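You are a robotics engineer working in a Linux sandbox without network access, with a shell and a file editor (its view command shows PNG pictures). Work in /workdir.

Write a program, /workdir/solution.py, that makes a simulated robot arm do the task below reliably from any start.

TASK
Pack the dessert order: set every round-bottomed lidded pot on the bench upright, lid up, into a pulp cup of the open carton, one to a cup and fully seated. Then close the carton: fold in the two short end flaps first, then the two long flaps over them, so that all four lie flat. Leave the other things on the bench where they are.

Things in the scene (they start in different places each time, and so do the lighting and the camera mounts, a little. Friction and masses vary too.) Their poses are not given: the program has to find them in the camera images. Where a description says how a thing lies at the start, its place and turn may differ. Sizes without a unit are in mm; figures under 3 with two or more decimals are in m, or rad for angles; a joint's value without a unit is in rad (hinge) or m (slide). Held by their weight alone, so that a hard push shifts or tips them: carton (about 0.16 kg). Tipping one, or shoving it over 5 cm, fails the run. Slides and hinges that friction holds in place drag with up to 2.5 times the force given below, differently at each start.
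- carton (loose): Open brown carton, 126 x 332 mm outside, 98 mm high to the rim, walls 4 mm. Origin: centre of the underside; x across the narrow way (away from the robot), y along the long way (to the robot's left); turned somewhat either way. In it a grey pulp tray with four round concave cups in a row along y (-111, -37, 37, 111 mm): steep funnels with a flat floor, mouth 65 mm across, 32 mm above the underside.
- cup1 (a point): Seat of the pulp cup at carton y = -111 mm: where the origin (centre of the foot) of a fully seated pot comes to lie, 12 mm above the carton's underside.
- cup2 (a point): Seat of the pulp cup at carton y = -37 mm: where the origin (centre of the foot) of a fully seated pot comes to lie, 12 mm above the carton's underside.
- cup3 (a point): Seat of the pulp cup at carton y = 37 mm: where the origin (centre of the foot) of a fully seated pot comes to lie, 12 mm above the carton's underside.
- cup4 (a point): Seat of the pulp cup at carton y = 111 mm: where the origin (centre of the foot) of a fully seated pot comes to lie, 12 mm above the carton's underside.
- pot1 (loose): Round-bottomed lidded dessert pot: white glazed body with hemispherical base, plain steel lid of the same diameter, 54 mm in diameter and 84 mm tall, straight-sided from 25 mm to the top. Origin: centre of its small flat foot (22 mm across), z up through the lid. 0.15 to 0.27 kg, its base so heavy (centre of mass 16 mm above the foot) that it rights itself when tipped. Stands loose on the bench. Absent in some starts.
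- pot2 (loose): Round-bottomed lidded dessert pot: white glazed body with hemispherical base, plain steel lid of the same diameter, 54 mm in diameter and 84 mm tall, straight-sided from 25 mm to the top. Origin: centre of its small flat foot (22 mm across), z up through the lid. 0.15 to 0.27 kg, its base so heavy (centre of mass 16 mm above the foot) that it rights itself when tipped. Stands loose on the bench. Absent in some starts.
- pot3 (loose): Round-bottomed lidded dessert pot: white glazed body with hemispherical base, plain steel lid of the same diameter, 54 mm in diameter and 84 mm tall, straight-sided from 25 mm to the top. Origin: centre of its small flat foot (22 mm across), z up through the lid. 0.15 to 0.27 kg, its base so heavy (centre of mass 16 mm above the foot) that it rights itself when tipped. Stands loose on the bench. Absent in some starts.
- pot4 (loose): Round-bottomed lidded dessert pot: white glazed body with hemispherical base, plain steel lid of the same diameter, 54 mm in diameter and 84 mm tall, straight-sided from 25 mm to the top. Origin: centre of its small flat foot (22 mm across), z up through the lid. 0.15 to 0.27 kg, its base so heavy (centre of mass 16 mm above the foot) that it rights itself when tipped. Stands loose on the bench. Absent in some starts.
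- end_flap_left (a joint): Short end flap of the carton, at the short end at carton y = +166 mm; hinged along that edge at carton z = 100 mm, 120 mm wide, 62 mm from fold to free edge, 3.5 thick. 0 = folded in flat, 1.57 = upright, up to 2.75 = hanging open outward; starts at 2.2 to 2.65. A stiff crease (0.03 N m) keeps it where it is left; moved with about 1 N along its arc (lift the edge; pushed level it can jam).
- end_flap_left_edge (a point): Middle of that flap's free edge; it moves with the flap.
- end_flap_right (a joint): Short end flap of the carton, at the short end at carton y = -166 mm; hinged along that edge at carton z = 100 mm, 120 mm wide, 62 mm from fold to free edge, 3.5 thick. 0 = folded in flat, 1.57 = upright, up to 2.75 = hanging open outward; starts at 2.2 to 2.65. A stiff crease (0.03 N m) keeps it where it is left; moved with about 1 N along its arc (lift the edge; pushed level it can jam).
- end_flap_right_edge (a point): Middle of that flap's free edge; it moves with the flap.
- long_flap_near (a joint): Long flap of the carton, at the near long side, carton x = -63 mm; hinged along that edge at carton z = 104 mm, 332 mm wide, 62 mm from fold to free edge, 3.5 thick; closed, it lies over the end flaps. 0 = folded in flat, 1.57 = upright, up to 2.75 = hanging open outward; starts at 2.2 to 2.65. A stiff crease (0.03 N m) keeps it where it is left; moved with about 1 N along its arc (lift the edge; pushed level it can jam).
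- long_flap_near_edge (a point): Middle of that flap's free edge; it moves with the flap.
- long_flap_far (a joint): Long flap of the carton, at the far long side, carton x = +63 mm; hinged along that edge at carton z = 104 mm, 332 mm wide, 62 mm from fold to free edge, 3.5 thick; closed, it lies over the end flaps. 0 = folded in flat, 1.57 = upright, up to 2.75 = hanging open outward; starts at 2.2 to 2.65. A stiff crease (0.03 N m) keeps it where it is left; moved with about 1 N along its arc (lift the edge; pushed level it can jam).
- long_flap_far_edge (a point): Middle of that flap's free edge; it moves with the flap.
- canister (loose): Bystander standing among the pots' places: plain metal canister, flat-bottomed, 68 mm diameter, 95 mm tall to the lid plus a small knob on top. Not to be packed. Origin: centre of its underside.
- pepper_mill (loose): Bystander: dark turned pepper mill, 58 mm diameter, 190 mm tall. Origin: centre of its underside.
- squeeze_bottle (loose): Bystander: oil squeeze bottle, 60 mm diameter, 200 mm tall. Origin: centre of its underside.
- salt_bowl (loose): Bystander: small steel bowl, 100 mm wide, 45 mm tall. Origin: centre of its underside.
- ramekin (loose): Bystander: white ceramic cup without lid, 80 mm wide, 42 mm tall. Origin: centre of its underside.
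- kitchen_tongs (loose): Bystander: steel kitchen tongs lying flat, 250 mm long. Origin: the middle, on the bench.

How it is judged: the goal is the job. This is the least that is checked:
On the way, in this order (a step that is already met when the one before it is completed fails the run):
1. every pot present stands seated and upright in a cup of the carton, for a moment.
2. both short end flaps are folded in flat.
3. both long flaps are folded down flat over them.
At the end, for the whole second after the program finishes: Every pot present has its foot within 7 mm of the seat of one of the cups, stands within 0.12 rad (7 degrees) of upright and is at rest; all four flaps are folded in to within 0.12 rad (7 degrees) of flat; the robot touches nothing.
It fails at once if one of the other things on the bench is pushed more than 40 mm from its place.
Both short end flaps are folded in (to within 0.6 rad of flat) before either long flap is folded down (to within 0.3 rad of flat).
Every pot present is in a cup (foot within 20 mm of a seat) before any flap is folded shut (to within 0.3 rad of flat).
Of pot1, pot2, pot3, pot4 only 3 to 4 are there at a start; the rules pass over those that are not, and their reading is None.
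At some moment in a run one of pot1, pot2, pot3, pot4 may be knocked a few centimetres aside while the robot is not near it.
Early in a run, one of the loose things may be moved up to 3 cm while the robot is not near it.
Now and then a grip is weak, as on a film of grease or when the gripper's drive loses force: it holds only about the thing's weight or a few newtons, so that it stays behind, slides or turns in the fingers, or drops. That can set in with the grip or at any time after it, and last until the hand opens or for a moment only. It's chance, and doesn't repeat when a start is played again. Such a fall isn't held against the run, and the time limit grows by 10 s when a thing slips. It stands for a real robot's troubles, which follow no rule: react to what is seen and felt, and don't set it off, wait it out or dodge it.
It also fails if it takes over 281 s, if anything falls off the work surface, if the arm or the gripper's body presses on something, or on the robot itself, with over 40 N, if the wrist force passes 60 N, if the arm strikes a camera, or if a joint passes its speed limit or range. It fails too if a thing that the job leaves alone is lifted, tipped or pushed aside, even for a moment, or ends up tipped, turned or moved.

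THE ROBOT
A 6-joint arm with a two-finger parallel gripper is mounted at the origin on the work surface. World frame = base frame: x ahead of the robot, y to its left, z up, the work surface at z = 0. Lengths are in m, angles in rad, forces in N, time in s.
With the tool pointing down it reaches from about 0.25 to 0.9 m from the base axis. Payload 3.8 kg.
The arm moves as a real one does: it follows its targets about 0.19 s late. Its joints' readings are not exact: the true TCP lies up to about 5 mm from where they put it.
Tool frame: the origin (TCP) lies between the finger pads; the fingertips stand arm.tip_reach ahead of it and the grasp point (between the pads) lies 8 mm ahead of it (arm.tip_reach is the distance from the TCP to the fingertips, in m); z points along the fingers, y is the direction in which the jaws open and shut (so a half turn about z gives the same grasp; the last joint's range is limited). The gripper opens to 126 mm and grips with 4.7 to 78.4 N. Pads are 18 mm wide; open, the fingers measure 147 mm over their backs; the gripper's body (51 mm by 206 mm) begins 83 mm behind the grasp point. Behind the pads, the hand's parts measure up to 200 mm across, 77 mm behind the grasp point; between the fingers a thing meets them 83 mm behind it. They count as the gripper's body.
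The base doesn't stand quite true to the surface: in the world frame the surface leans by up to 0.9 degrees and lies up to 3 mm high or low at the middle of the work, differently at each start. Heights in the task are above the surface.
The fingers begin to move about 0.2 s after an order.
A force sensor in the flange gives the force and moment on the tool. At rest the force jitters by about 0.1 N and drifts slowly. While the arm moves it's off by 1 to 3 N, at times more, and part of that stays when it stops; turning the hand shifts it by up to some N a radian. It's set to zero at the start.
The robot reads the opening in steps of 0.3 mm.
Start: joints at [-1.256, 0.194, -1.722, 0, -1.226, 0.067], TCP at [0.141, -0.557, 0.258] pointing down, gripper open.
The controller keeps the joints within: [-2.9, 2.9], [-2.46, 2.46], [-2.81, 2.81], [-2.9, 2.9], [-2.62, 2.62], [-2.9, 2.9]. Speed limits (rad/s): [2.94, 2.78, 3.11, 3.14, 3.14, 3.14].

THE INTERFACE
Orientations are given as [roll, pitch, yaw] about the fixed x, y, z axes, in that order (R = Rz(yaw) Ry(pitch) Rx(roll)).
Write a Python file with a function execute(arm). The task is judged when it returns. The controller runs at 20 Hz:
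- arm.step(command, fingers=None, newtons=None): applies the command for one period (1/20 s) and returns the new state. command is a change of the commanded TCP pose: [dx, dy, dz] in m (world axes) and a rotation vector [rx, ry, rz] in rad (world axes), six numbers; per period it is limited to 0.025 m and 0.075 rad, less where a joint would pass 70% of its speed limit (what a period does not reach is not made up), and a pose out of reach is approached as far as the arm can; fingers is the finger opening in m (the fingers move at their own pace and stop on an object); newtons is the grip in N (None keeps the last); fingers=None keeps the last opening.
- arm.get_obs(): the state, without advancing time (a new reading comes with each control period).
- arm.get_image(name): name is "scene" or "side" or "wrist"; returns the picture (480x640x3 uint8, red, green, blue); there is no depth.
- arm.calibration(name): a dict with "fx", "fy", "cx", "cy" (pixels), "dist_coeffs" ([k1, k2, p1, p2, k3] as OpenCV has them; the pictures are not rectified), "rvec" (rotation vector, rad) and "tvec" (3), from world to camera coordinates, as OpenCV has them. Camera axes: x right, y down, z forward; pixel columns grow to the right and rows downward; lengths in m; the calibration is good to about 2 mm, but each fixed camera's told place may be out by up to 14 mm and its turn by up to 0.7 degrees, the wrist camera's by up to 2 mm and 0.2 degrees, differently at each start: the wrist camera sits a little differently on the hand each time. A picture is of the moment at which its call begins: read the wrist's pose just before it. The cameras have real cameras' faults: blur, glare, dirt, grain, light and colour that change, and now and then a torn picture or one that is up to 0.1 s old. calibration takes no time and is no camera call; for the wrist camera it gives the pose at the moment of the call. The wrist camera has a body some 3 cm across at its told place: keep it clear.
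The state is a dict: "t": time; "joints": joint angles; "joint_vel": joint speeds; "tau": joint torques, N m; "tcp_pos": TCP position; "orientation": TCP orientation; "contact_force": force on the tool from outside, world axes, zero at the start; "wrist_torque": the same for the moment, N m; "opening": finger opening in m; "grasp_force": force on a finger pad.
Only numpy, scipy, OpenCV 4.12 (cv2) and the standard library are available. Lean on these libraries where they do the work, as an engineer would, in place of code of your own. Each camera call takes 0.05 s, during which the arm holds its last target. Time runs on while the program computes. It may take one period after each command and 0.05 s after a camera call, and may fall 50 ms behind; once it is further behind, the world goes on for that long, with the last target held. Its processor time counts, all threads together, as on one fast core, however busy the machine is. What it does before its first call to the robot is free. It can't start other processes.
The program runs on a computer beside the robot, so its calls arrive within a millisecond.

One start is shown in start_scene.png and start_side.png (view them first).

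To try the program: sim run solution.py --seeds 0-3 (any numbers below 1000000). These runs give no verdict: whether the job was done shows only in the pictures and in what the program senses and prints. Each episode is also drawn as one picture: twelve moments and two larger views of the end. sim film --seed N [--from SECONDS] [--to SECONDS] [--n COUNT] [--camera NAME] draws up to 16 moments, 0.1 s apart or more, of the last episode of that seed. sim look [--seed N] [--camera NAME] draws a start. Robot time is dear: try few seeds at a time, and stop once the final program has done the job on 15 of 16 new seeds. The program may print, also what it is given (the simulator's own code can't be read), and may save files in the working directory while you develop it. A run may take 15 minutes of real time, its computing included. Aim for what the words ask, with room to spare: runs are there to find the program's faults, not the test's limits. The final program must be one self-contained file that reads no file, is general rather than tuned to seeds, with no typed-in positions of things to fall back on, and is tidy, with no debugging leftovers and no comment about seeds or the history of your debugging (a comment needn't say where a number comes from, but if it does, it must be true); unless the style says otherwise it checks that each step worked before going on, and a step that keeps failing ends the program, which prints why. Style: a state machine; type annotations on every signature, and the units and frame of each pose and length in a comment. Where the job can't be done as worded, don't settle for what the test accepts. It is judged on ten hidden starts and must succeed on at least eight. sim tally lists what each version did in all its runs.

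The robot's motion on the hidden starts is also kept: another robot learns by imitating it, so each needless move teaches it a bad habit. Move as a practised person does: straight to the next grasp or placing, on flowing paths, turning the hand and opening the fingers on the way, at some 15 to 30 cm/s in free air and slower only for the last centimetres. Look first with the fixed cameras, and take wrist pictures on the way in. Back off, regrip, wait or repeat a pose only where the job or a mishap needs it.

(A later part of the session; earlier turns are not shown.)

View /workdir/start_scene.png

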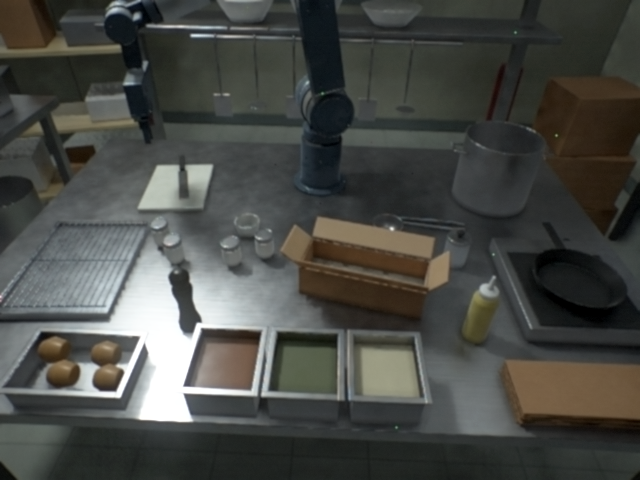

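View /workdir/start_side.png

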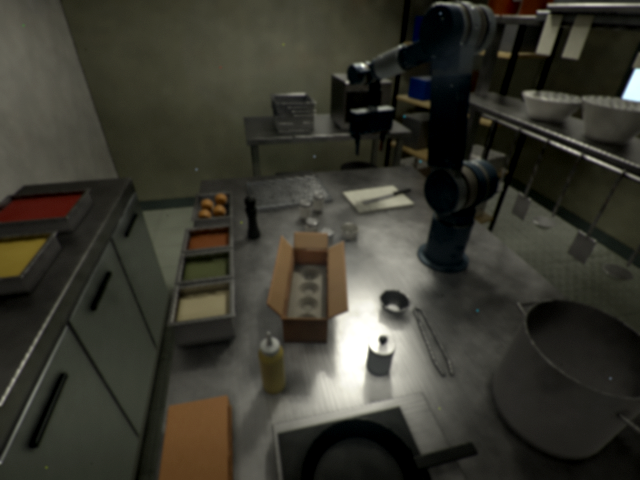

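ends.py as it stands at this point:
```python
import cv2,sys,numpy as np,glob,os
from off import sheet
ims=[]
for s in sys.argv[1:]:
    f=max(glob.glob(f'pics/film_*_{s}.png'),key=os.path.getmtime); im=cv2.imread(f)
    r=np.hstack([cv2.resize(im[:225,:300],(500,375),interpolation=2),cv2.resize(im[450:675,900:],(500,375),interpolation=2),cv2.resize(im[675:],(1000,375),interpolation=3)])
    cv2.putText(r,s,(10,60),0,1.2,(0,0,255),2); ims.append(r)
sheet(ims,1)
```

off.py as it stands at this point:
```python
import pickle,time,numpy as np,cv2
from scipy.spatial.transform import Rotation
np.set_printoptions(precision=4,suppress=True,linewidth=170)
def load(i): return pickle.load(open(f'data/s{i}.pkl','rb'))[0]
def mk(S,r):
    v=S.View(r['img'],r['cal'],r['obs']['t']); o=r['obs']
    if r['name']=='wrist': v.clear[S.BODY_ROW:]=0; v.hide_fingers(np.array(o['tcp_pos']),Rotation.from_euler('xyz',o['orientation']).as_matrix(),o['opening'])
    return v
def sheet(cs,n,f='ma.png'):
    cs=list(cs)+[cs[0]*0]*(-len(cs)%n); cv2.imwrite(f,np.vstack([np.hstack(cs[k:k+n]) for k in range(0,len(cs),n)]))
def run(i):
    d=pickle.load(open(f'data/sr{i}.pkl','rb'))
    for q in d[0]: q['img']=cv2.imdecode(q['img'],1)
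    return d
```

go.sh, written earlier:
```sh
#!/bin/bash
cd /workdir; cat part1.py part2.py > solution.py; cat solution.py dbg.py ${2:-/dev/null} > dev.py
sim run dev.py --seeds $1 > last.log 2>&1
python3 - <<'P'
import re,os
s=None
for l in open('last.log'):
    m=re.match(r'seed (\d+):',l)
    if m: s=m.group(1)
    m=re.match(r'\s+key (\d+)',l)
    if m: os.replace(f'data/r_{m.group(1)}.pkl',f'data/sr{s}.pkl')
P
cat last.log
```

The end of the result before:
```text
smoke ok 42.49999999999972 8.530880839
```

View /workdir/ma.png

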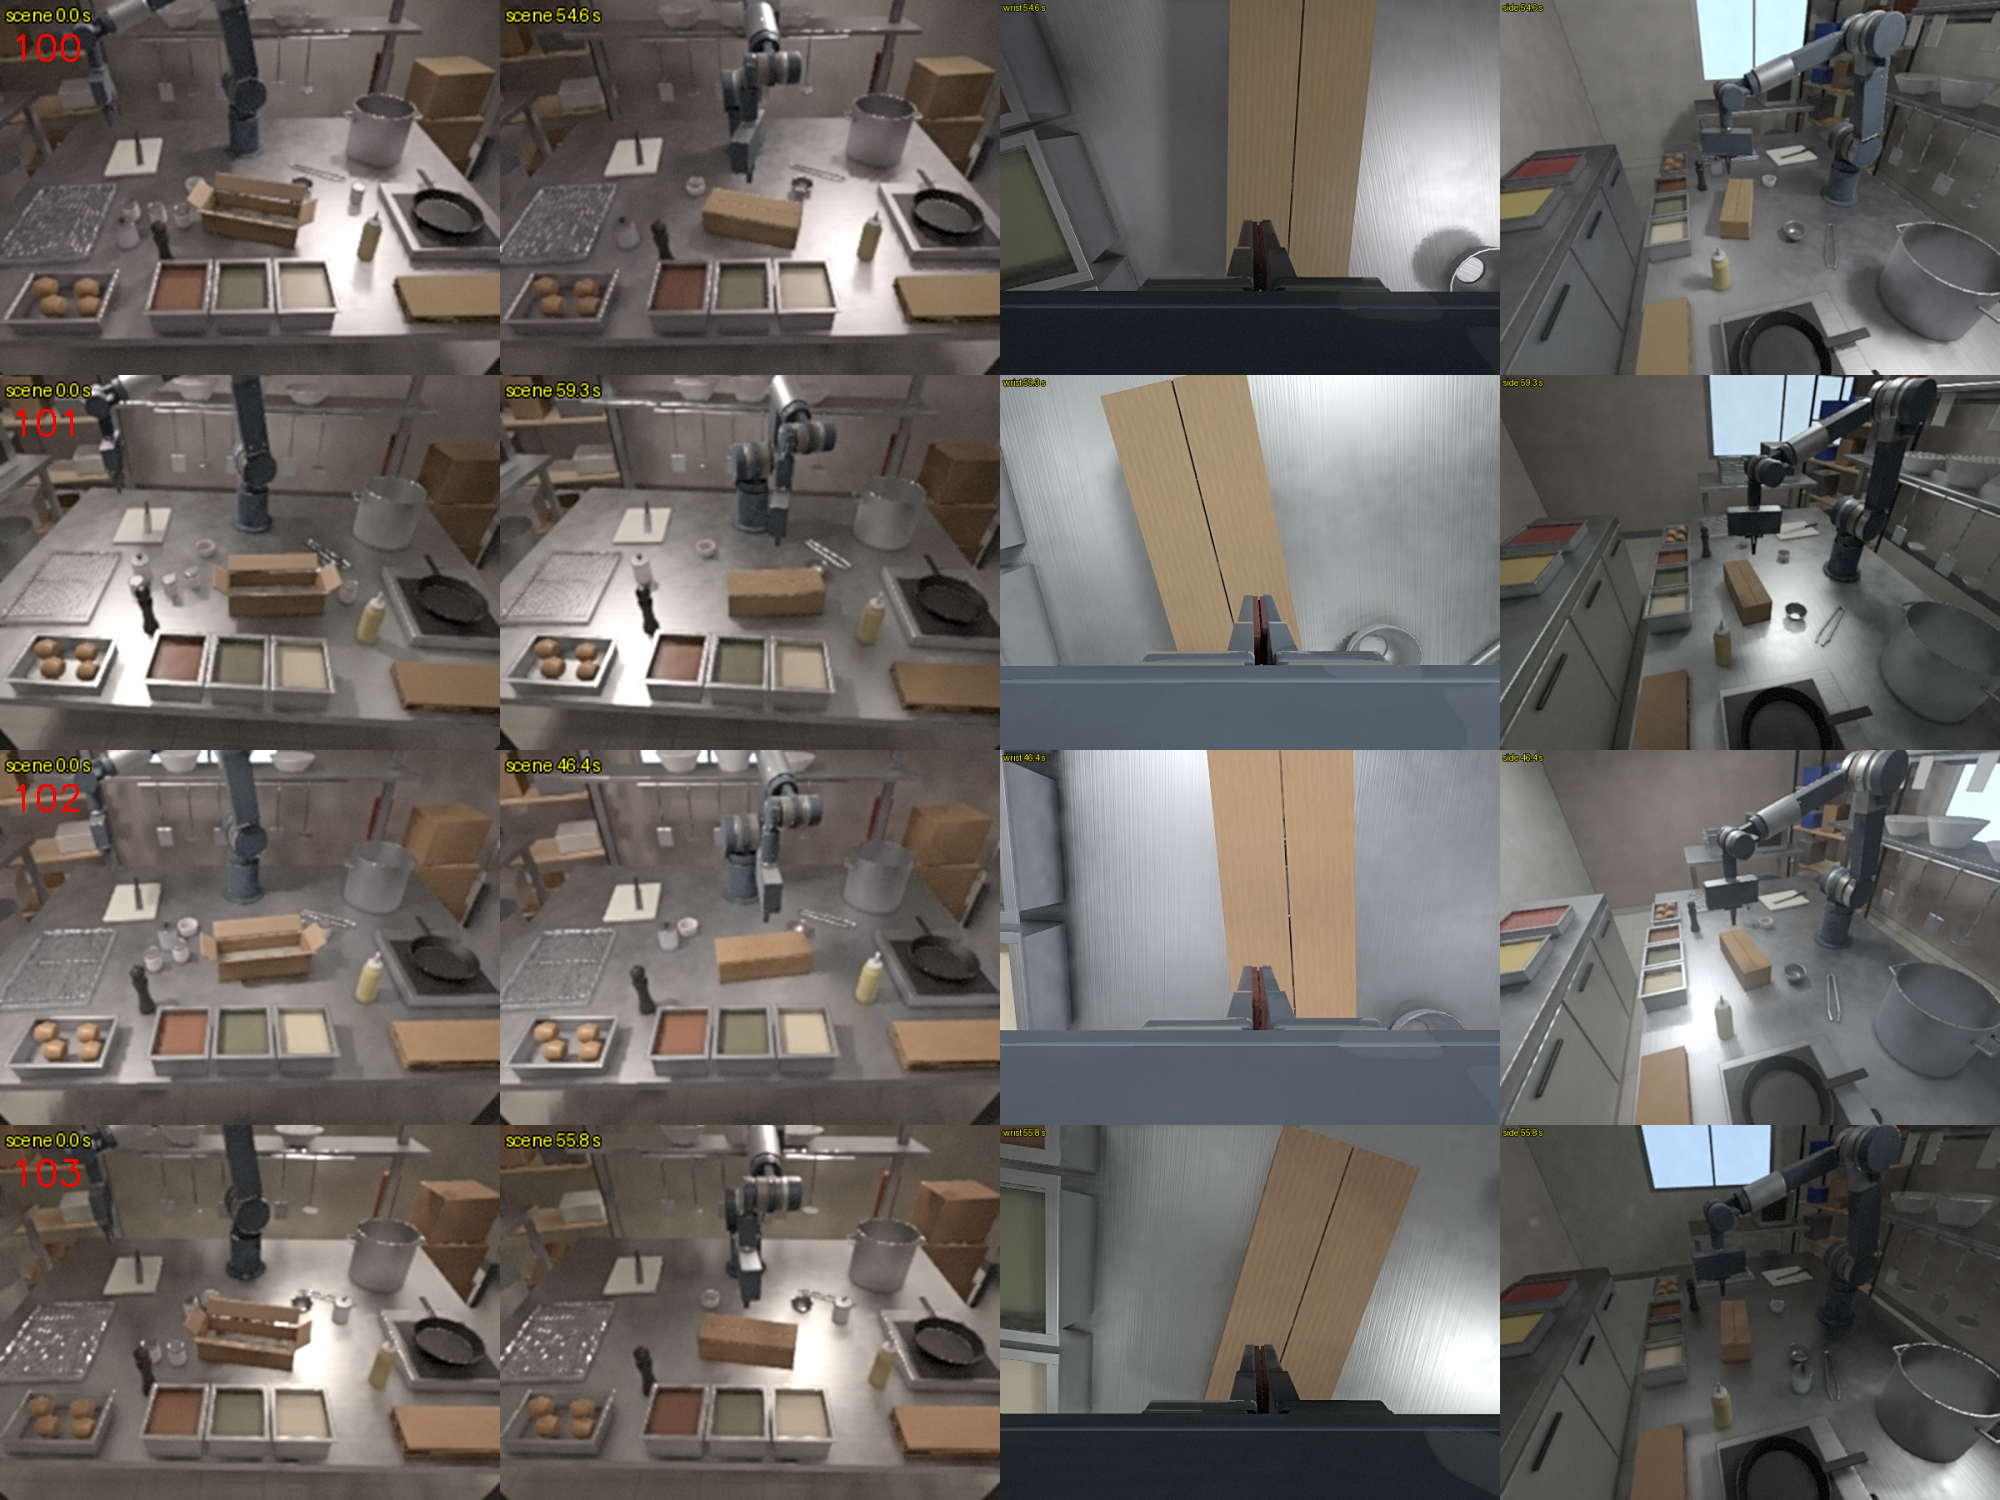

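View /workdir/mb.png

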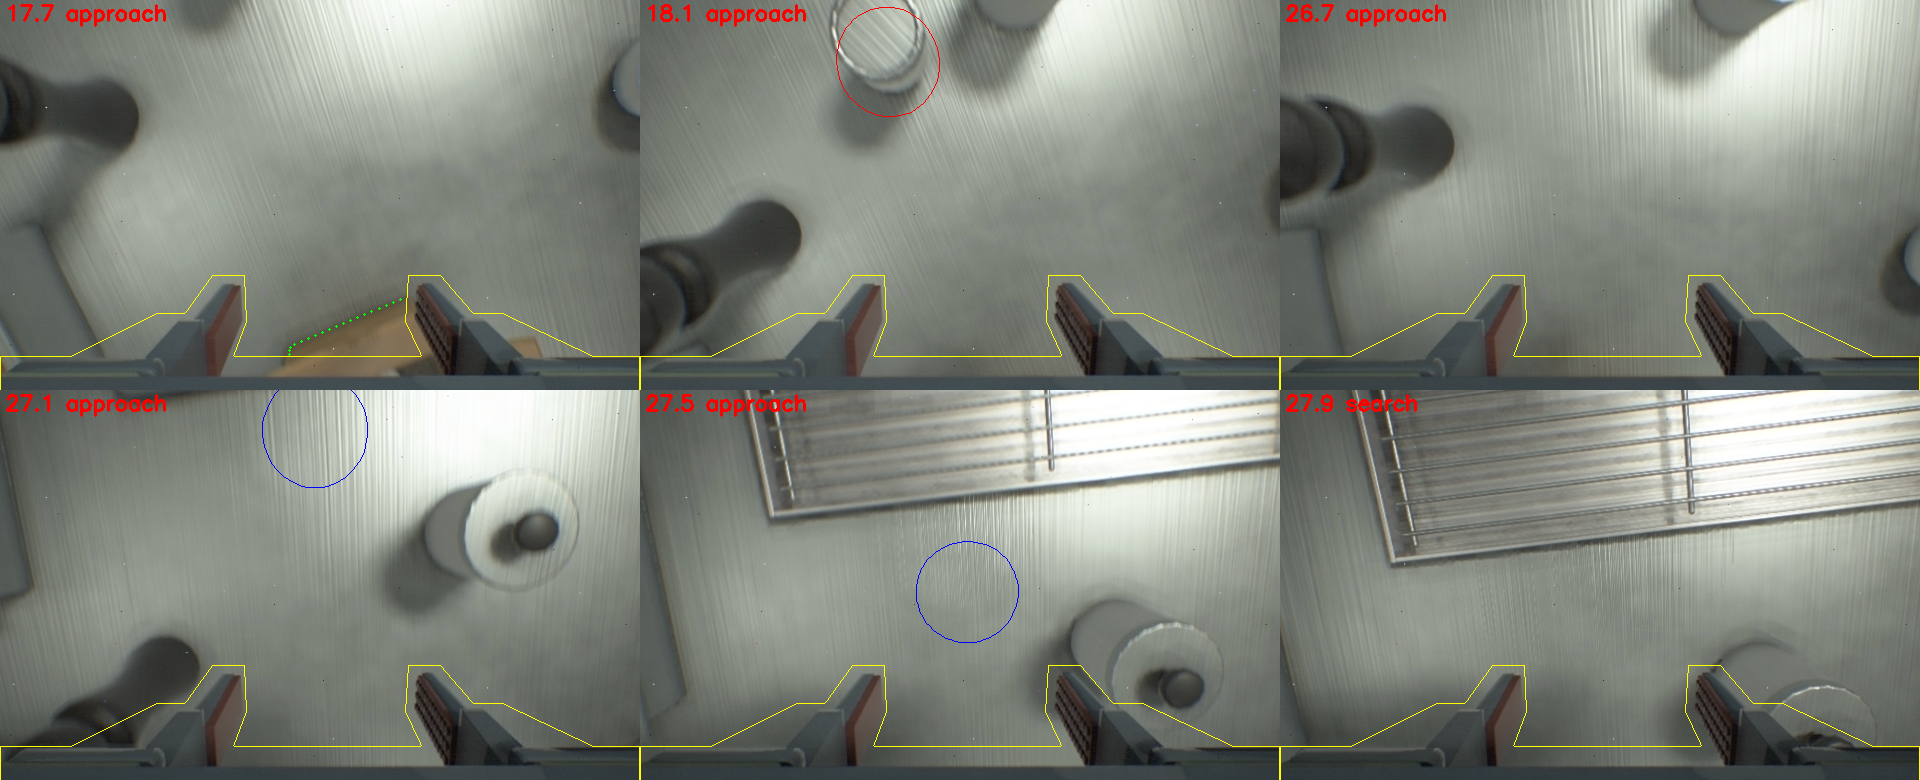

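```bash
cd /workdir && cat part1.py part2.py > solution.py && python3 - <<'E'
import ast,re
src=open('solution.py').read(); t=ast.parse(src)
for n in ast.walk(t):
    if isinstance(n,ast.FunctionDef):
        if n.returns is None or any(a.annotation is None and a.arg!='self' for a in n.args.args): print('annot',n.name)
        names={x.id for x in ast.walk(n) if isinstance(x,ast.Name)}
        for a in n.args.args:
            if a.arg not in names: print('unused arg',n.name,a.arg)
        loads={x.id for x in ast.walk(n) if isinstance(x,ast.Name) and isinstance(x.ctx,ast.Load)}
        for x in names-loads-{'_'}: print('unused var',n.name,x)
for w in set(re.findall(r'\b[A-Z][A-Z_]{2,}\b|(?<=def )\w+',src)):
    if len(re.findall(r'\b'+w+r'\b',src))==1: print('once',w)
print(len(src.splitlines()), 'seed' in src.lower())
E
md5sum solution.py; sim run solution.py --seeds 200-203 | cut -c1-170; python3 ends.py 200 201 202 203
```

View /workdir/ma.png

```text
once approach
once leave
once WARP_INVERSE_MAP
once straighten
once execute
once choose
once inspect
once carry
once back_off
once recover
once BORDER_CONSTANT
1423 False
b41eac3a63cb876f835f4c0f2d67b007  solution.py
seed 200: ran (57.46 s, 0.81 s of it while the program computed)
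  peaks (forces smoothed over 0.04 s; joint_speed as a share of its limit): {'wrist_N': 24.13, 'joint_speed': 0.25}
  printed:
    20.0 s: the pot slipped out of the fingers
seed 201: ran (56.75 s, 0.65 s of it while the program computed)
  peaks (forces smoothed over 0.04 s; joint_speed as a share of its limit): {'wrist_N': 25.48, 'joint_speed': 0.36}
  printed:
    48.1 s: the far long flap was not felt to lie flat
    51.8 s: the far long flap was not felt to lie flat
    55.5 s: the far long flap was not felt to lie flat
    Stopped: the far long flap was not felt to lie flat, 3 times.
seed 202: ran (47.19 s, 0.74 s of it while the program computed)
  peaks (forces smoothed over 0.04 s; joint_speed as a share of its limit): {'wrist_N': 19.55, 'joint_speed': 0.26}
seed 203: ran (57.85 s, 0.7 s of it while the program computed)
  peaks (forces smoothed over 0.04 s; joint_speed as a share of its limit): {'wrist_N': 22.71, 'joint_speed': 0.3}
  printed:
    31.1 s: the pot slipped out of the fingers
seed 200 drawn, picture: /workdir/pics/film_41_200.png
seed 201 drawn, picture: /workdir/pics/film_41_201.png
seed 202 drawn, picture: /workdir/pics/film_41_202.png
seed 203 drawn, picture: /workdir/pics/film_41_203.png
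4 run
```

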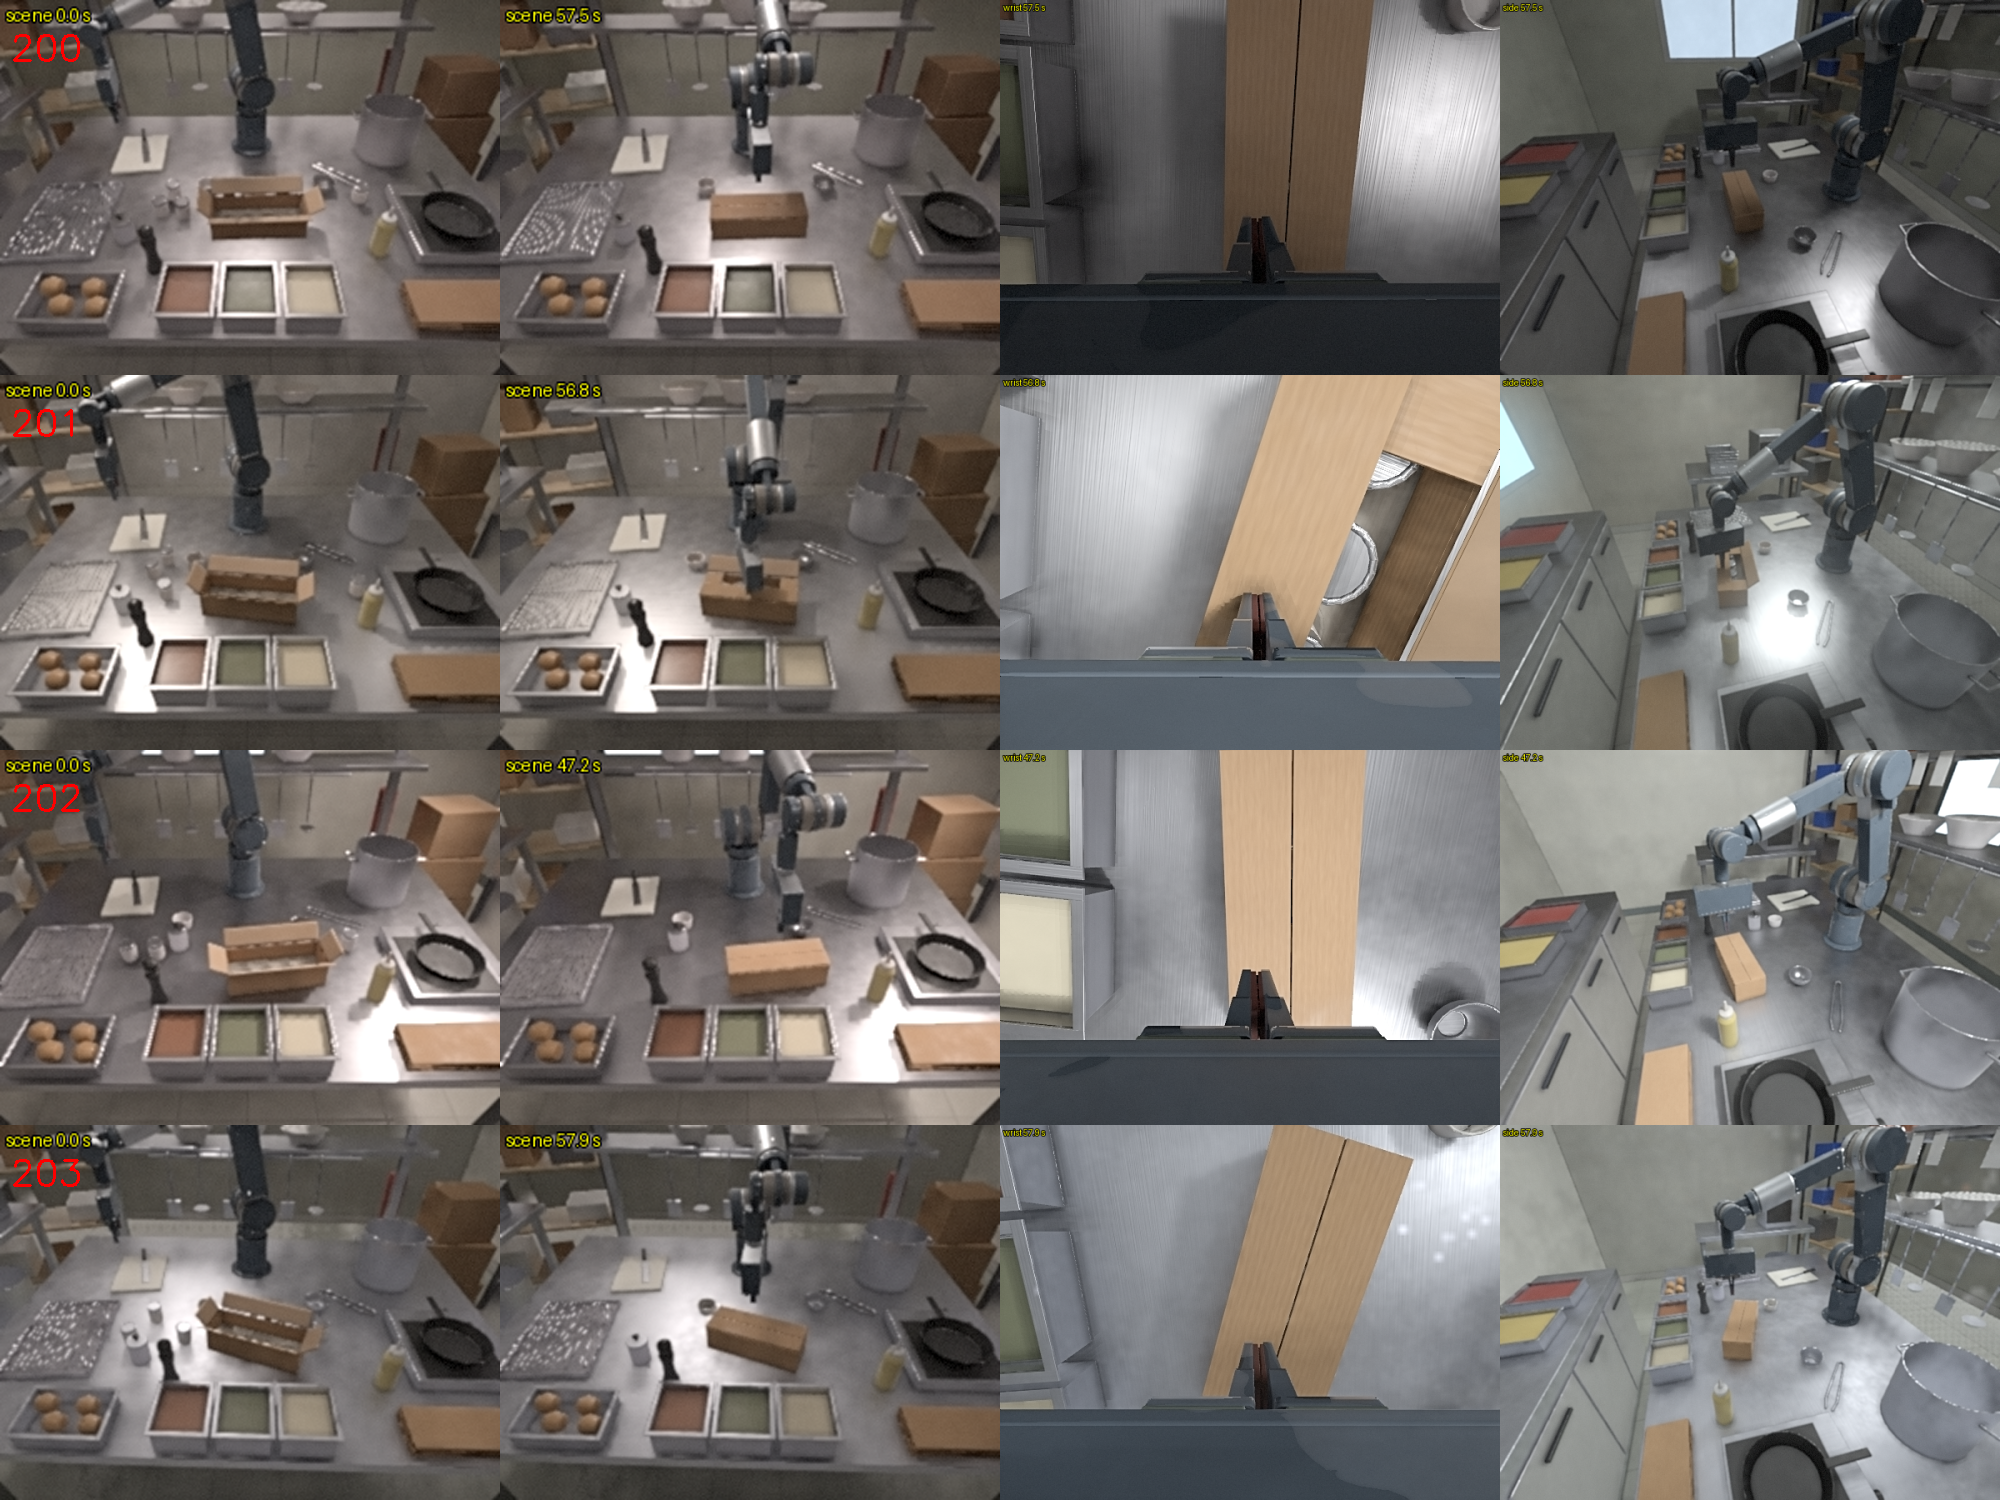

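```bash
cd /workdir && ./go.sh 201 | grep -v "printed:\|key" | cut -c1-190; cat > cz.py <<'E'
from off import *
import sys
for a in sys.argv[1:]:
    P,log,ev,_,_=pickle.load(open(f'data/sr{a}.pkl','rb'))
    T=np.array([p['obs']['t'] for p in P[2:]]); Z=np.array([p['carton'][2] for p in P[2:]])
    out=[]
    for k,(t,e) in enumerate(ev):
        if e in('fold','seat'):
            t1=ev[k+1][0] if k+1<len(ev) else 1e9
            L=[o for o,_,_ in log if t<o['t']<=t1]
            if not L: continue
            z=min(o['tcp_pos'][2] for o in L[-40:]) if e=='seat' else L[-1]['tcp_pos'][2]
            out.append('%s %.1f(cz %.1f)'%(e[0],z*1000-(93 if e=='seat' else 120.75+4*(sum(x=='fold' for _,x in ev[:k])>=2)),np.interp(t1,T,Z)*1000))
    print(a,*out)
E
python3 cz.py 201 100 101 102 103 7 8 10 13 5 9 11 12
```

```text
seed 201: ran (54.9 s, 1.0 s of it while the program computed)
  peaks (forces smoothed over 0.04 s; joint_speed as a share of its limit): {'wrist_N': 21.62, 'joint_speed': 0.25}
      1.9 search   [ 0.333 -0.425  0.304] -1.32 
      3.7 approach [ 0.33  -0.33   0.086] -1.53 pot [ 0.3285 -0.3303  0.0771] n=9 cartonframe [-0.2107 -0.3895] room 22
      7.8 carry    [0.59  0.059 0.107] -1.53 cup 2 held [ 0.6  0.3 -0.6] C [ 0.584  0.023 -0.006 -0.14   2.338  2.42   2.502  2.424]
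      8.8 seat     [0.586 0.059 0.108] -1.53 c2[-2.4 -1. ]z93n1 C[ 0.584  0.023 -0.006 -0.14 ]
     11.3 approach [ 0.537 -0.292  0.087] -1.60 pot [ 0.5364 -0.2934  0.0775] n=9 cartonframe [-0.004  -0.3196] room 56
     14.9 carry    [ 0.577 -0.014  0.107] -1.60 cup 1 held [ 1.   0.3 -2.2] C [ 0.582  0.022 -0.004 -0.133  2.318  2.42   2.502  2.368]
     16.3 seat     [ 0.573 -0.014  0.102] -1.60 c2[-2.5  0.5]z100n5 C[ 0.582  0.022 -0.004 -0.133]
     18.8 approach [ 0.416 -0.371  0.083] -1.68 pot [ 0.4157 -0.3708  0.0772] n=9 cartonframe [-0.1127 -0.4117] room 52
     22.6 carry    [ 0.568 -0.088  0.103] -1.68 cup 0 held [ 0.5  0.2 -1.8] C [ 0.582  0.022 -0.004 -0.131  2.322  2.42   2.498  2.386]
     24.1 seat     [ 0.564 -0.087  0.101] -1.68 c2[-2.5  0.5]z100n5 c1[-0.4  1.8]z99n5 C[ 0.582  0.022 -0.004 -0.131]
     26.5 search   [0.371 0.248 0.269] -1.68 
     27.7 search   [0.506 0.412 0.287] -1.68 
     29.2 approach [0.535 0.381 0.089] -2.08 pot [0.5355 0.3809 0.0833] n=9 cartonframe [-0.0901  0.3492] room 20
     32.7 carry    [0.594 0.133 0.108] -2.01 cup 3 held [ 0.6  0.1 -2.4] C [ 0.579  0.023 -0.003 -0.132  2.321  2.467  2.459  2.392]
     34.2 seat     [0.589 0.131 0.107] -2.01 c2[ 2.3 -1.3]z98n9 c1[-0.9  1.6]z92n9 c0[0.1 1.3]z95n9 C[ 0.579  0.023 -0.003 -0.132]
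     34.9 inspect  [0.594 0.132 0.198] -2.01 c2[ 1.3 -0.3]z98n9 c1[-0.9  1.6]z92n9 c0[0.1 1.3]z95n9 c3[-0.2  0.7]z98n6 C[ 0.58   0.023 -0.003 -0.129]
     53.2 leave    [0.549 0.026 0.253] -1.96 c2[-0.7  1.8]z97n9 c1[-1.4  0.9]z95n9 c0[-0.1  1.3]z92n9 c3[-0.8  1.1]z95n9 C[ 0.582  0.024 -0.001 -0.134] standing [0, 0, 0, 0]
    DONE 53.2167 touch 15.4 11.4 10.6 9.9 7.4 8.7 10.4 7.8
seed 201 drawn, picture: /workdir/pics/film_42_201.png
1 run
201 s 3.2(cz -5.6) s -1.2(cz -4.3) s -2.2(cz -4.1) s -0.7(cz -2.5) f 1.4(cz 0.0) f -1.4(cz -4.1) f 0.3(cz -4.1) f -0.3(cz -2.1)
100 s 0.7(cz 0.2) s -1.4(cz 0.6) s -2.7(cz 0.5) s -0.7(cz 0.4) f 0.2(cz -1.0) f 0.8(cz 1.0) f 0.6(cz 0.2) f 0.3(cz 0.2)
101 s -1.2(cz -1.2) s 0.3(cz 0.5) s 0.9(cz -0.5) s 1.3(cz -0.1) f -0.8(cz -0.3) f 1.0(cz 0.6) f 0.8(cz 1.3) f -0.4(cz 2.2)
102 s -1.4(cz -3.6) s -5.2(cz -4.5) s 0.8(cz -0.8) f 1.5(cz 1.2) f -0.8(cz -2.4) f 0.2(cz -1.9) f 0.5(cz -1.9)
103 s 6.0(cz -0.3) s -2.6(cz -0.6) s 2.7(cz -0.9) f 0.3(cz -0.9) f -0.5(cz -0.9) f -0.5(cz -1.7) f 0.2(cz -2.4)
7 s 6.3(cz 3.3) s 5.3(cz 4.0) s 1.4(cz 3.6) s 8.7(cz 8.1) f 7.2(cz 7.9) f 3.9(cz 4.8) f 6.0(cz 2.0) f 5.2(cz 2.0)
8 s 1.5(cz 0.5) s 11.7(cz 1.0) s 2.0(cz -0.4) s 1.7(cz 1.2) f 1.3(cz 1.4) f 0.9(cz 0.5) f 1.1(cz 0.1) f 1.0(cz 0.1)
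10 s 5.8(cz -0.1) s -1.6(cz -0.2) s 5.9(cz 0.5) f 2.2(cz 0.3) f 1.8(cz 0.7) f 2.3(cz 0.1) f 1.8(cz 0.1)
13 f 0.9(cz -0.6) f 2.5(cz 1.9) f 1.5(cz 3.8) f 1.8(cz 2.1)
5 f 0.2(cz -0.9) f 3.7(cz 2.2) f 2.1(cz 1.4) f 1.7(cz 0.3)
9 s -0.5(cz 3.5) s 0.9(cz 4.0) s -0.2(cz 2.3) s 1.7(cz 0.4) f 71.9(cz 0.4) f 1.7(cz 2.2) f -4.4(cz -2.2) f 0.4(cz -1.8) f 0.8(cz -0.1)
11 s 1.7(cz -4.1) s -2.2(cz -4.2) s -1.5(cz -3.2) s -2.2(cz -3.2) f -2.5(cz -2.8) f -1.3(cz -1.6) f -2.0(cz -1.7) f -1.4(cz -3.2)
12 s 3.2(cz 3.7) s 4.5(cz 2.5) s 1.6(cz 1.9) s 9.1(cz 4.0) f 4.3(cz 4.5) f 2.2(cz 3.8) f 3.7(cz 3.8) f 2.8(cz 3.8)
```

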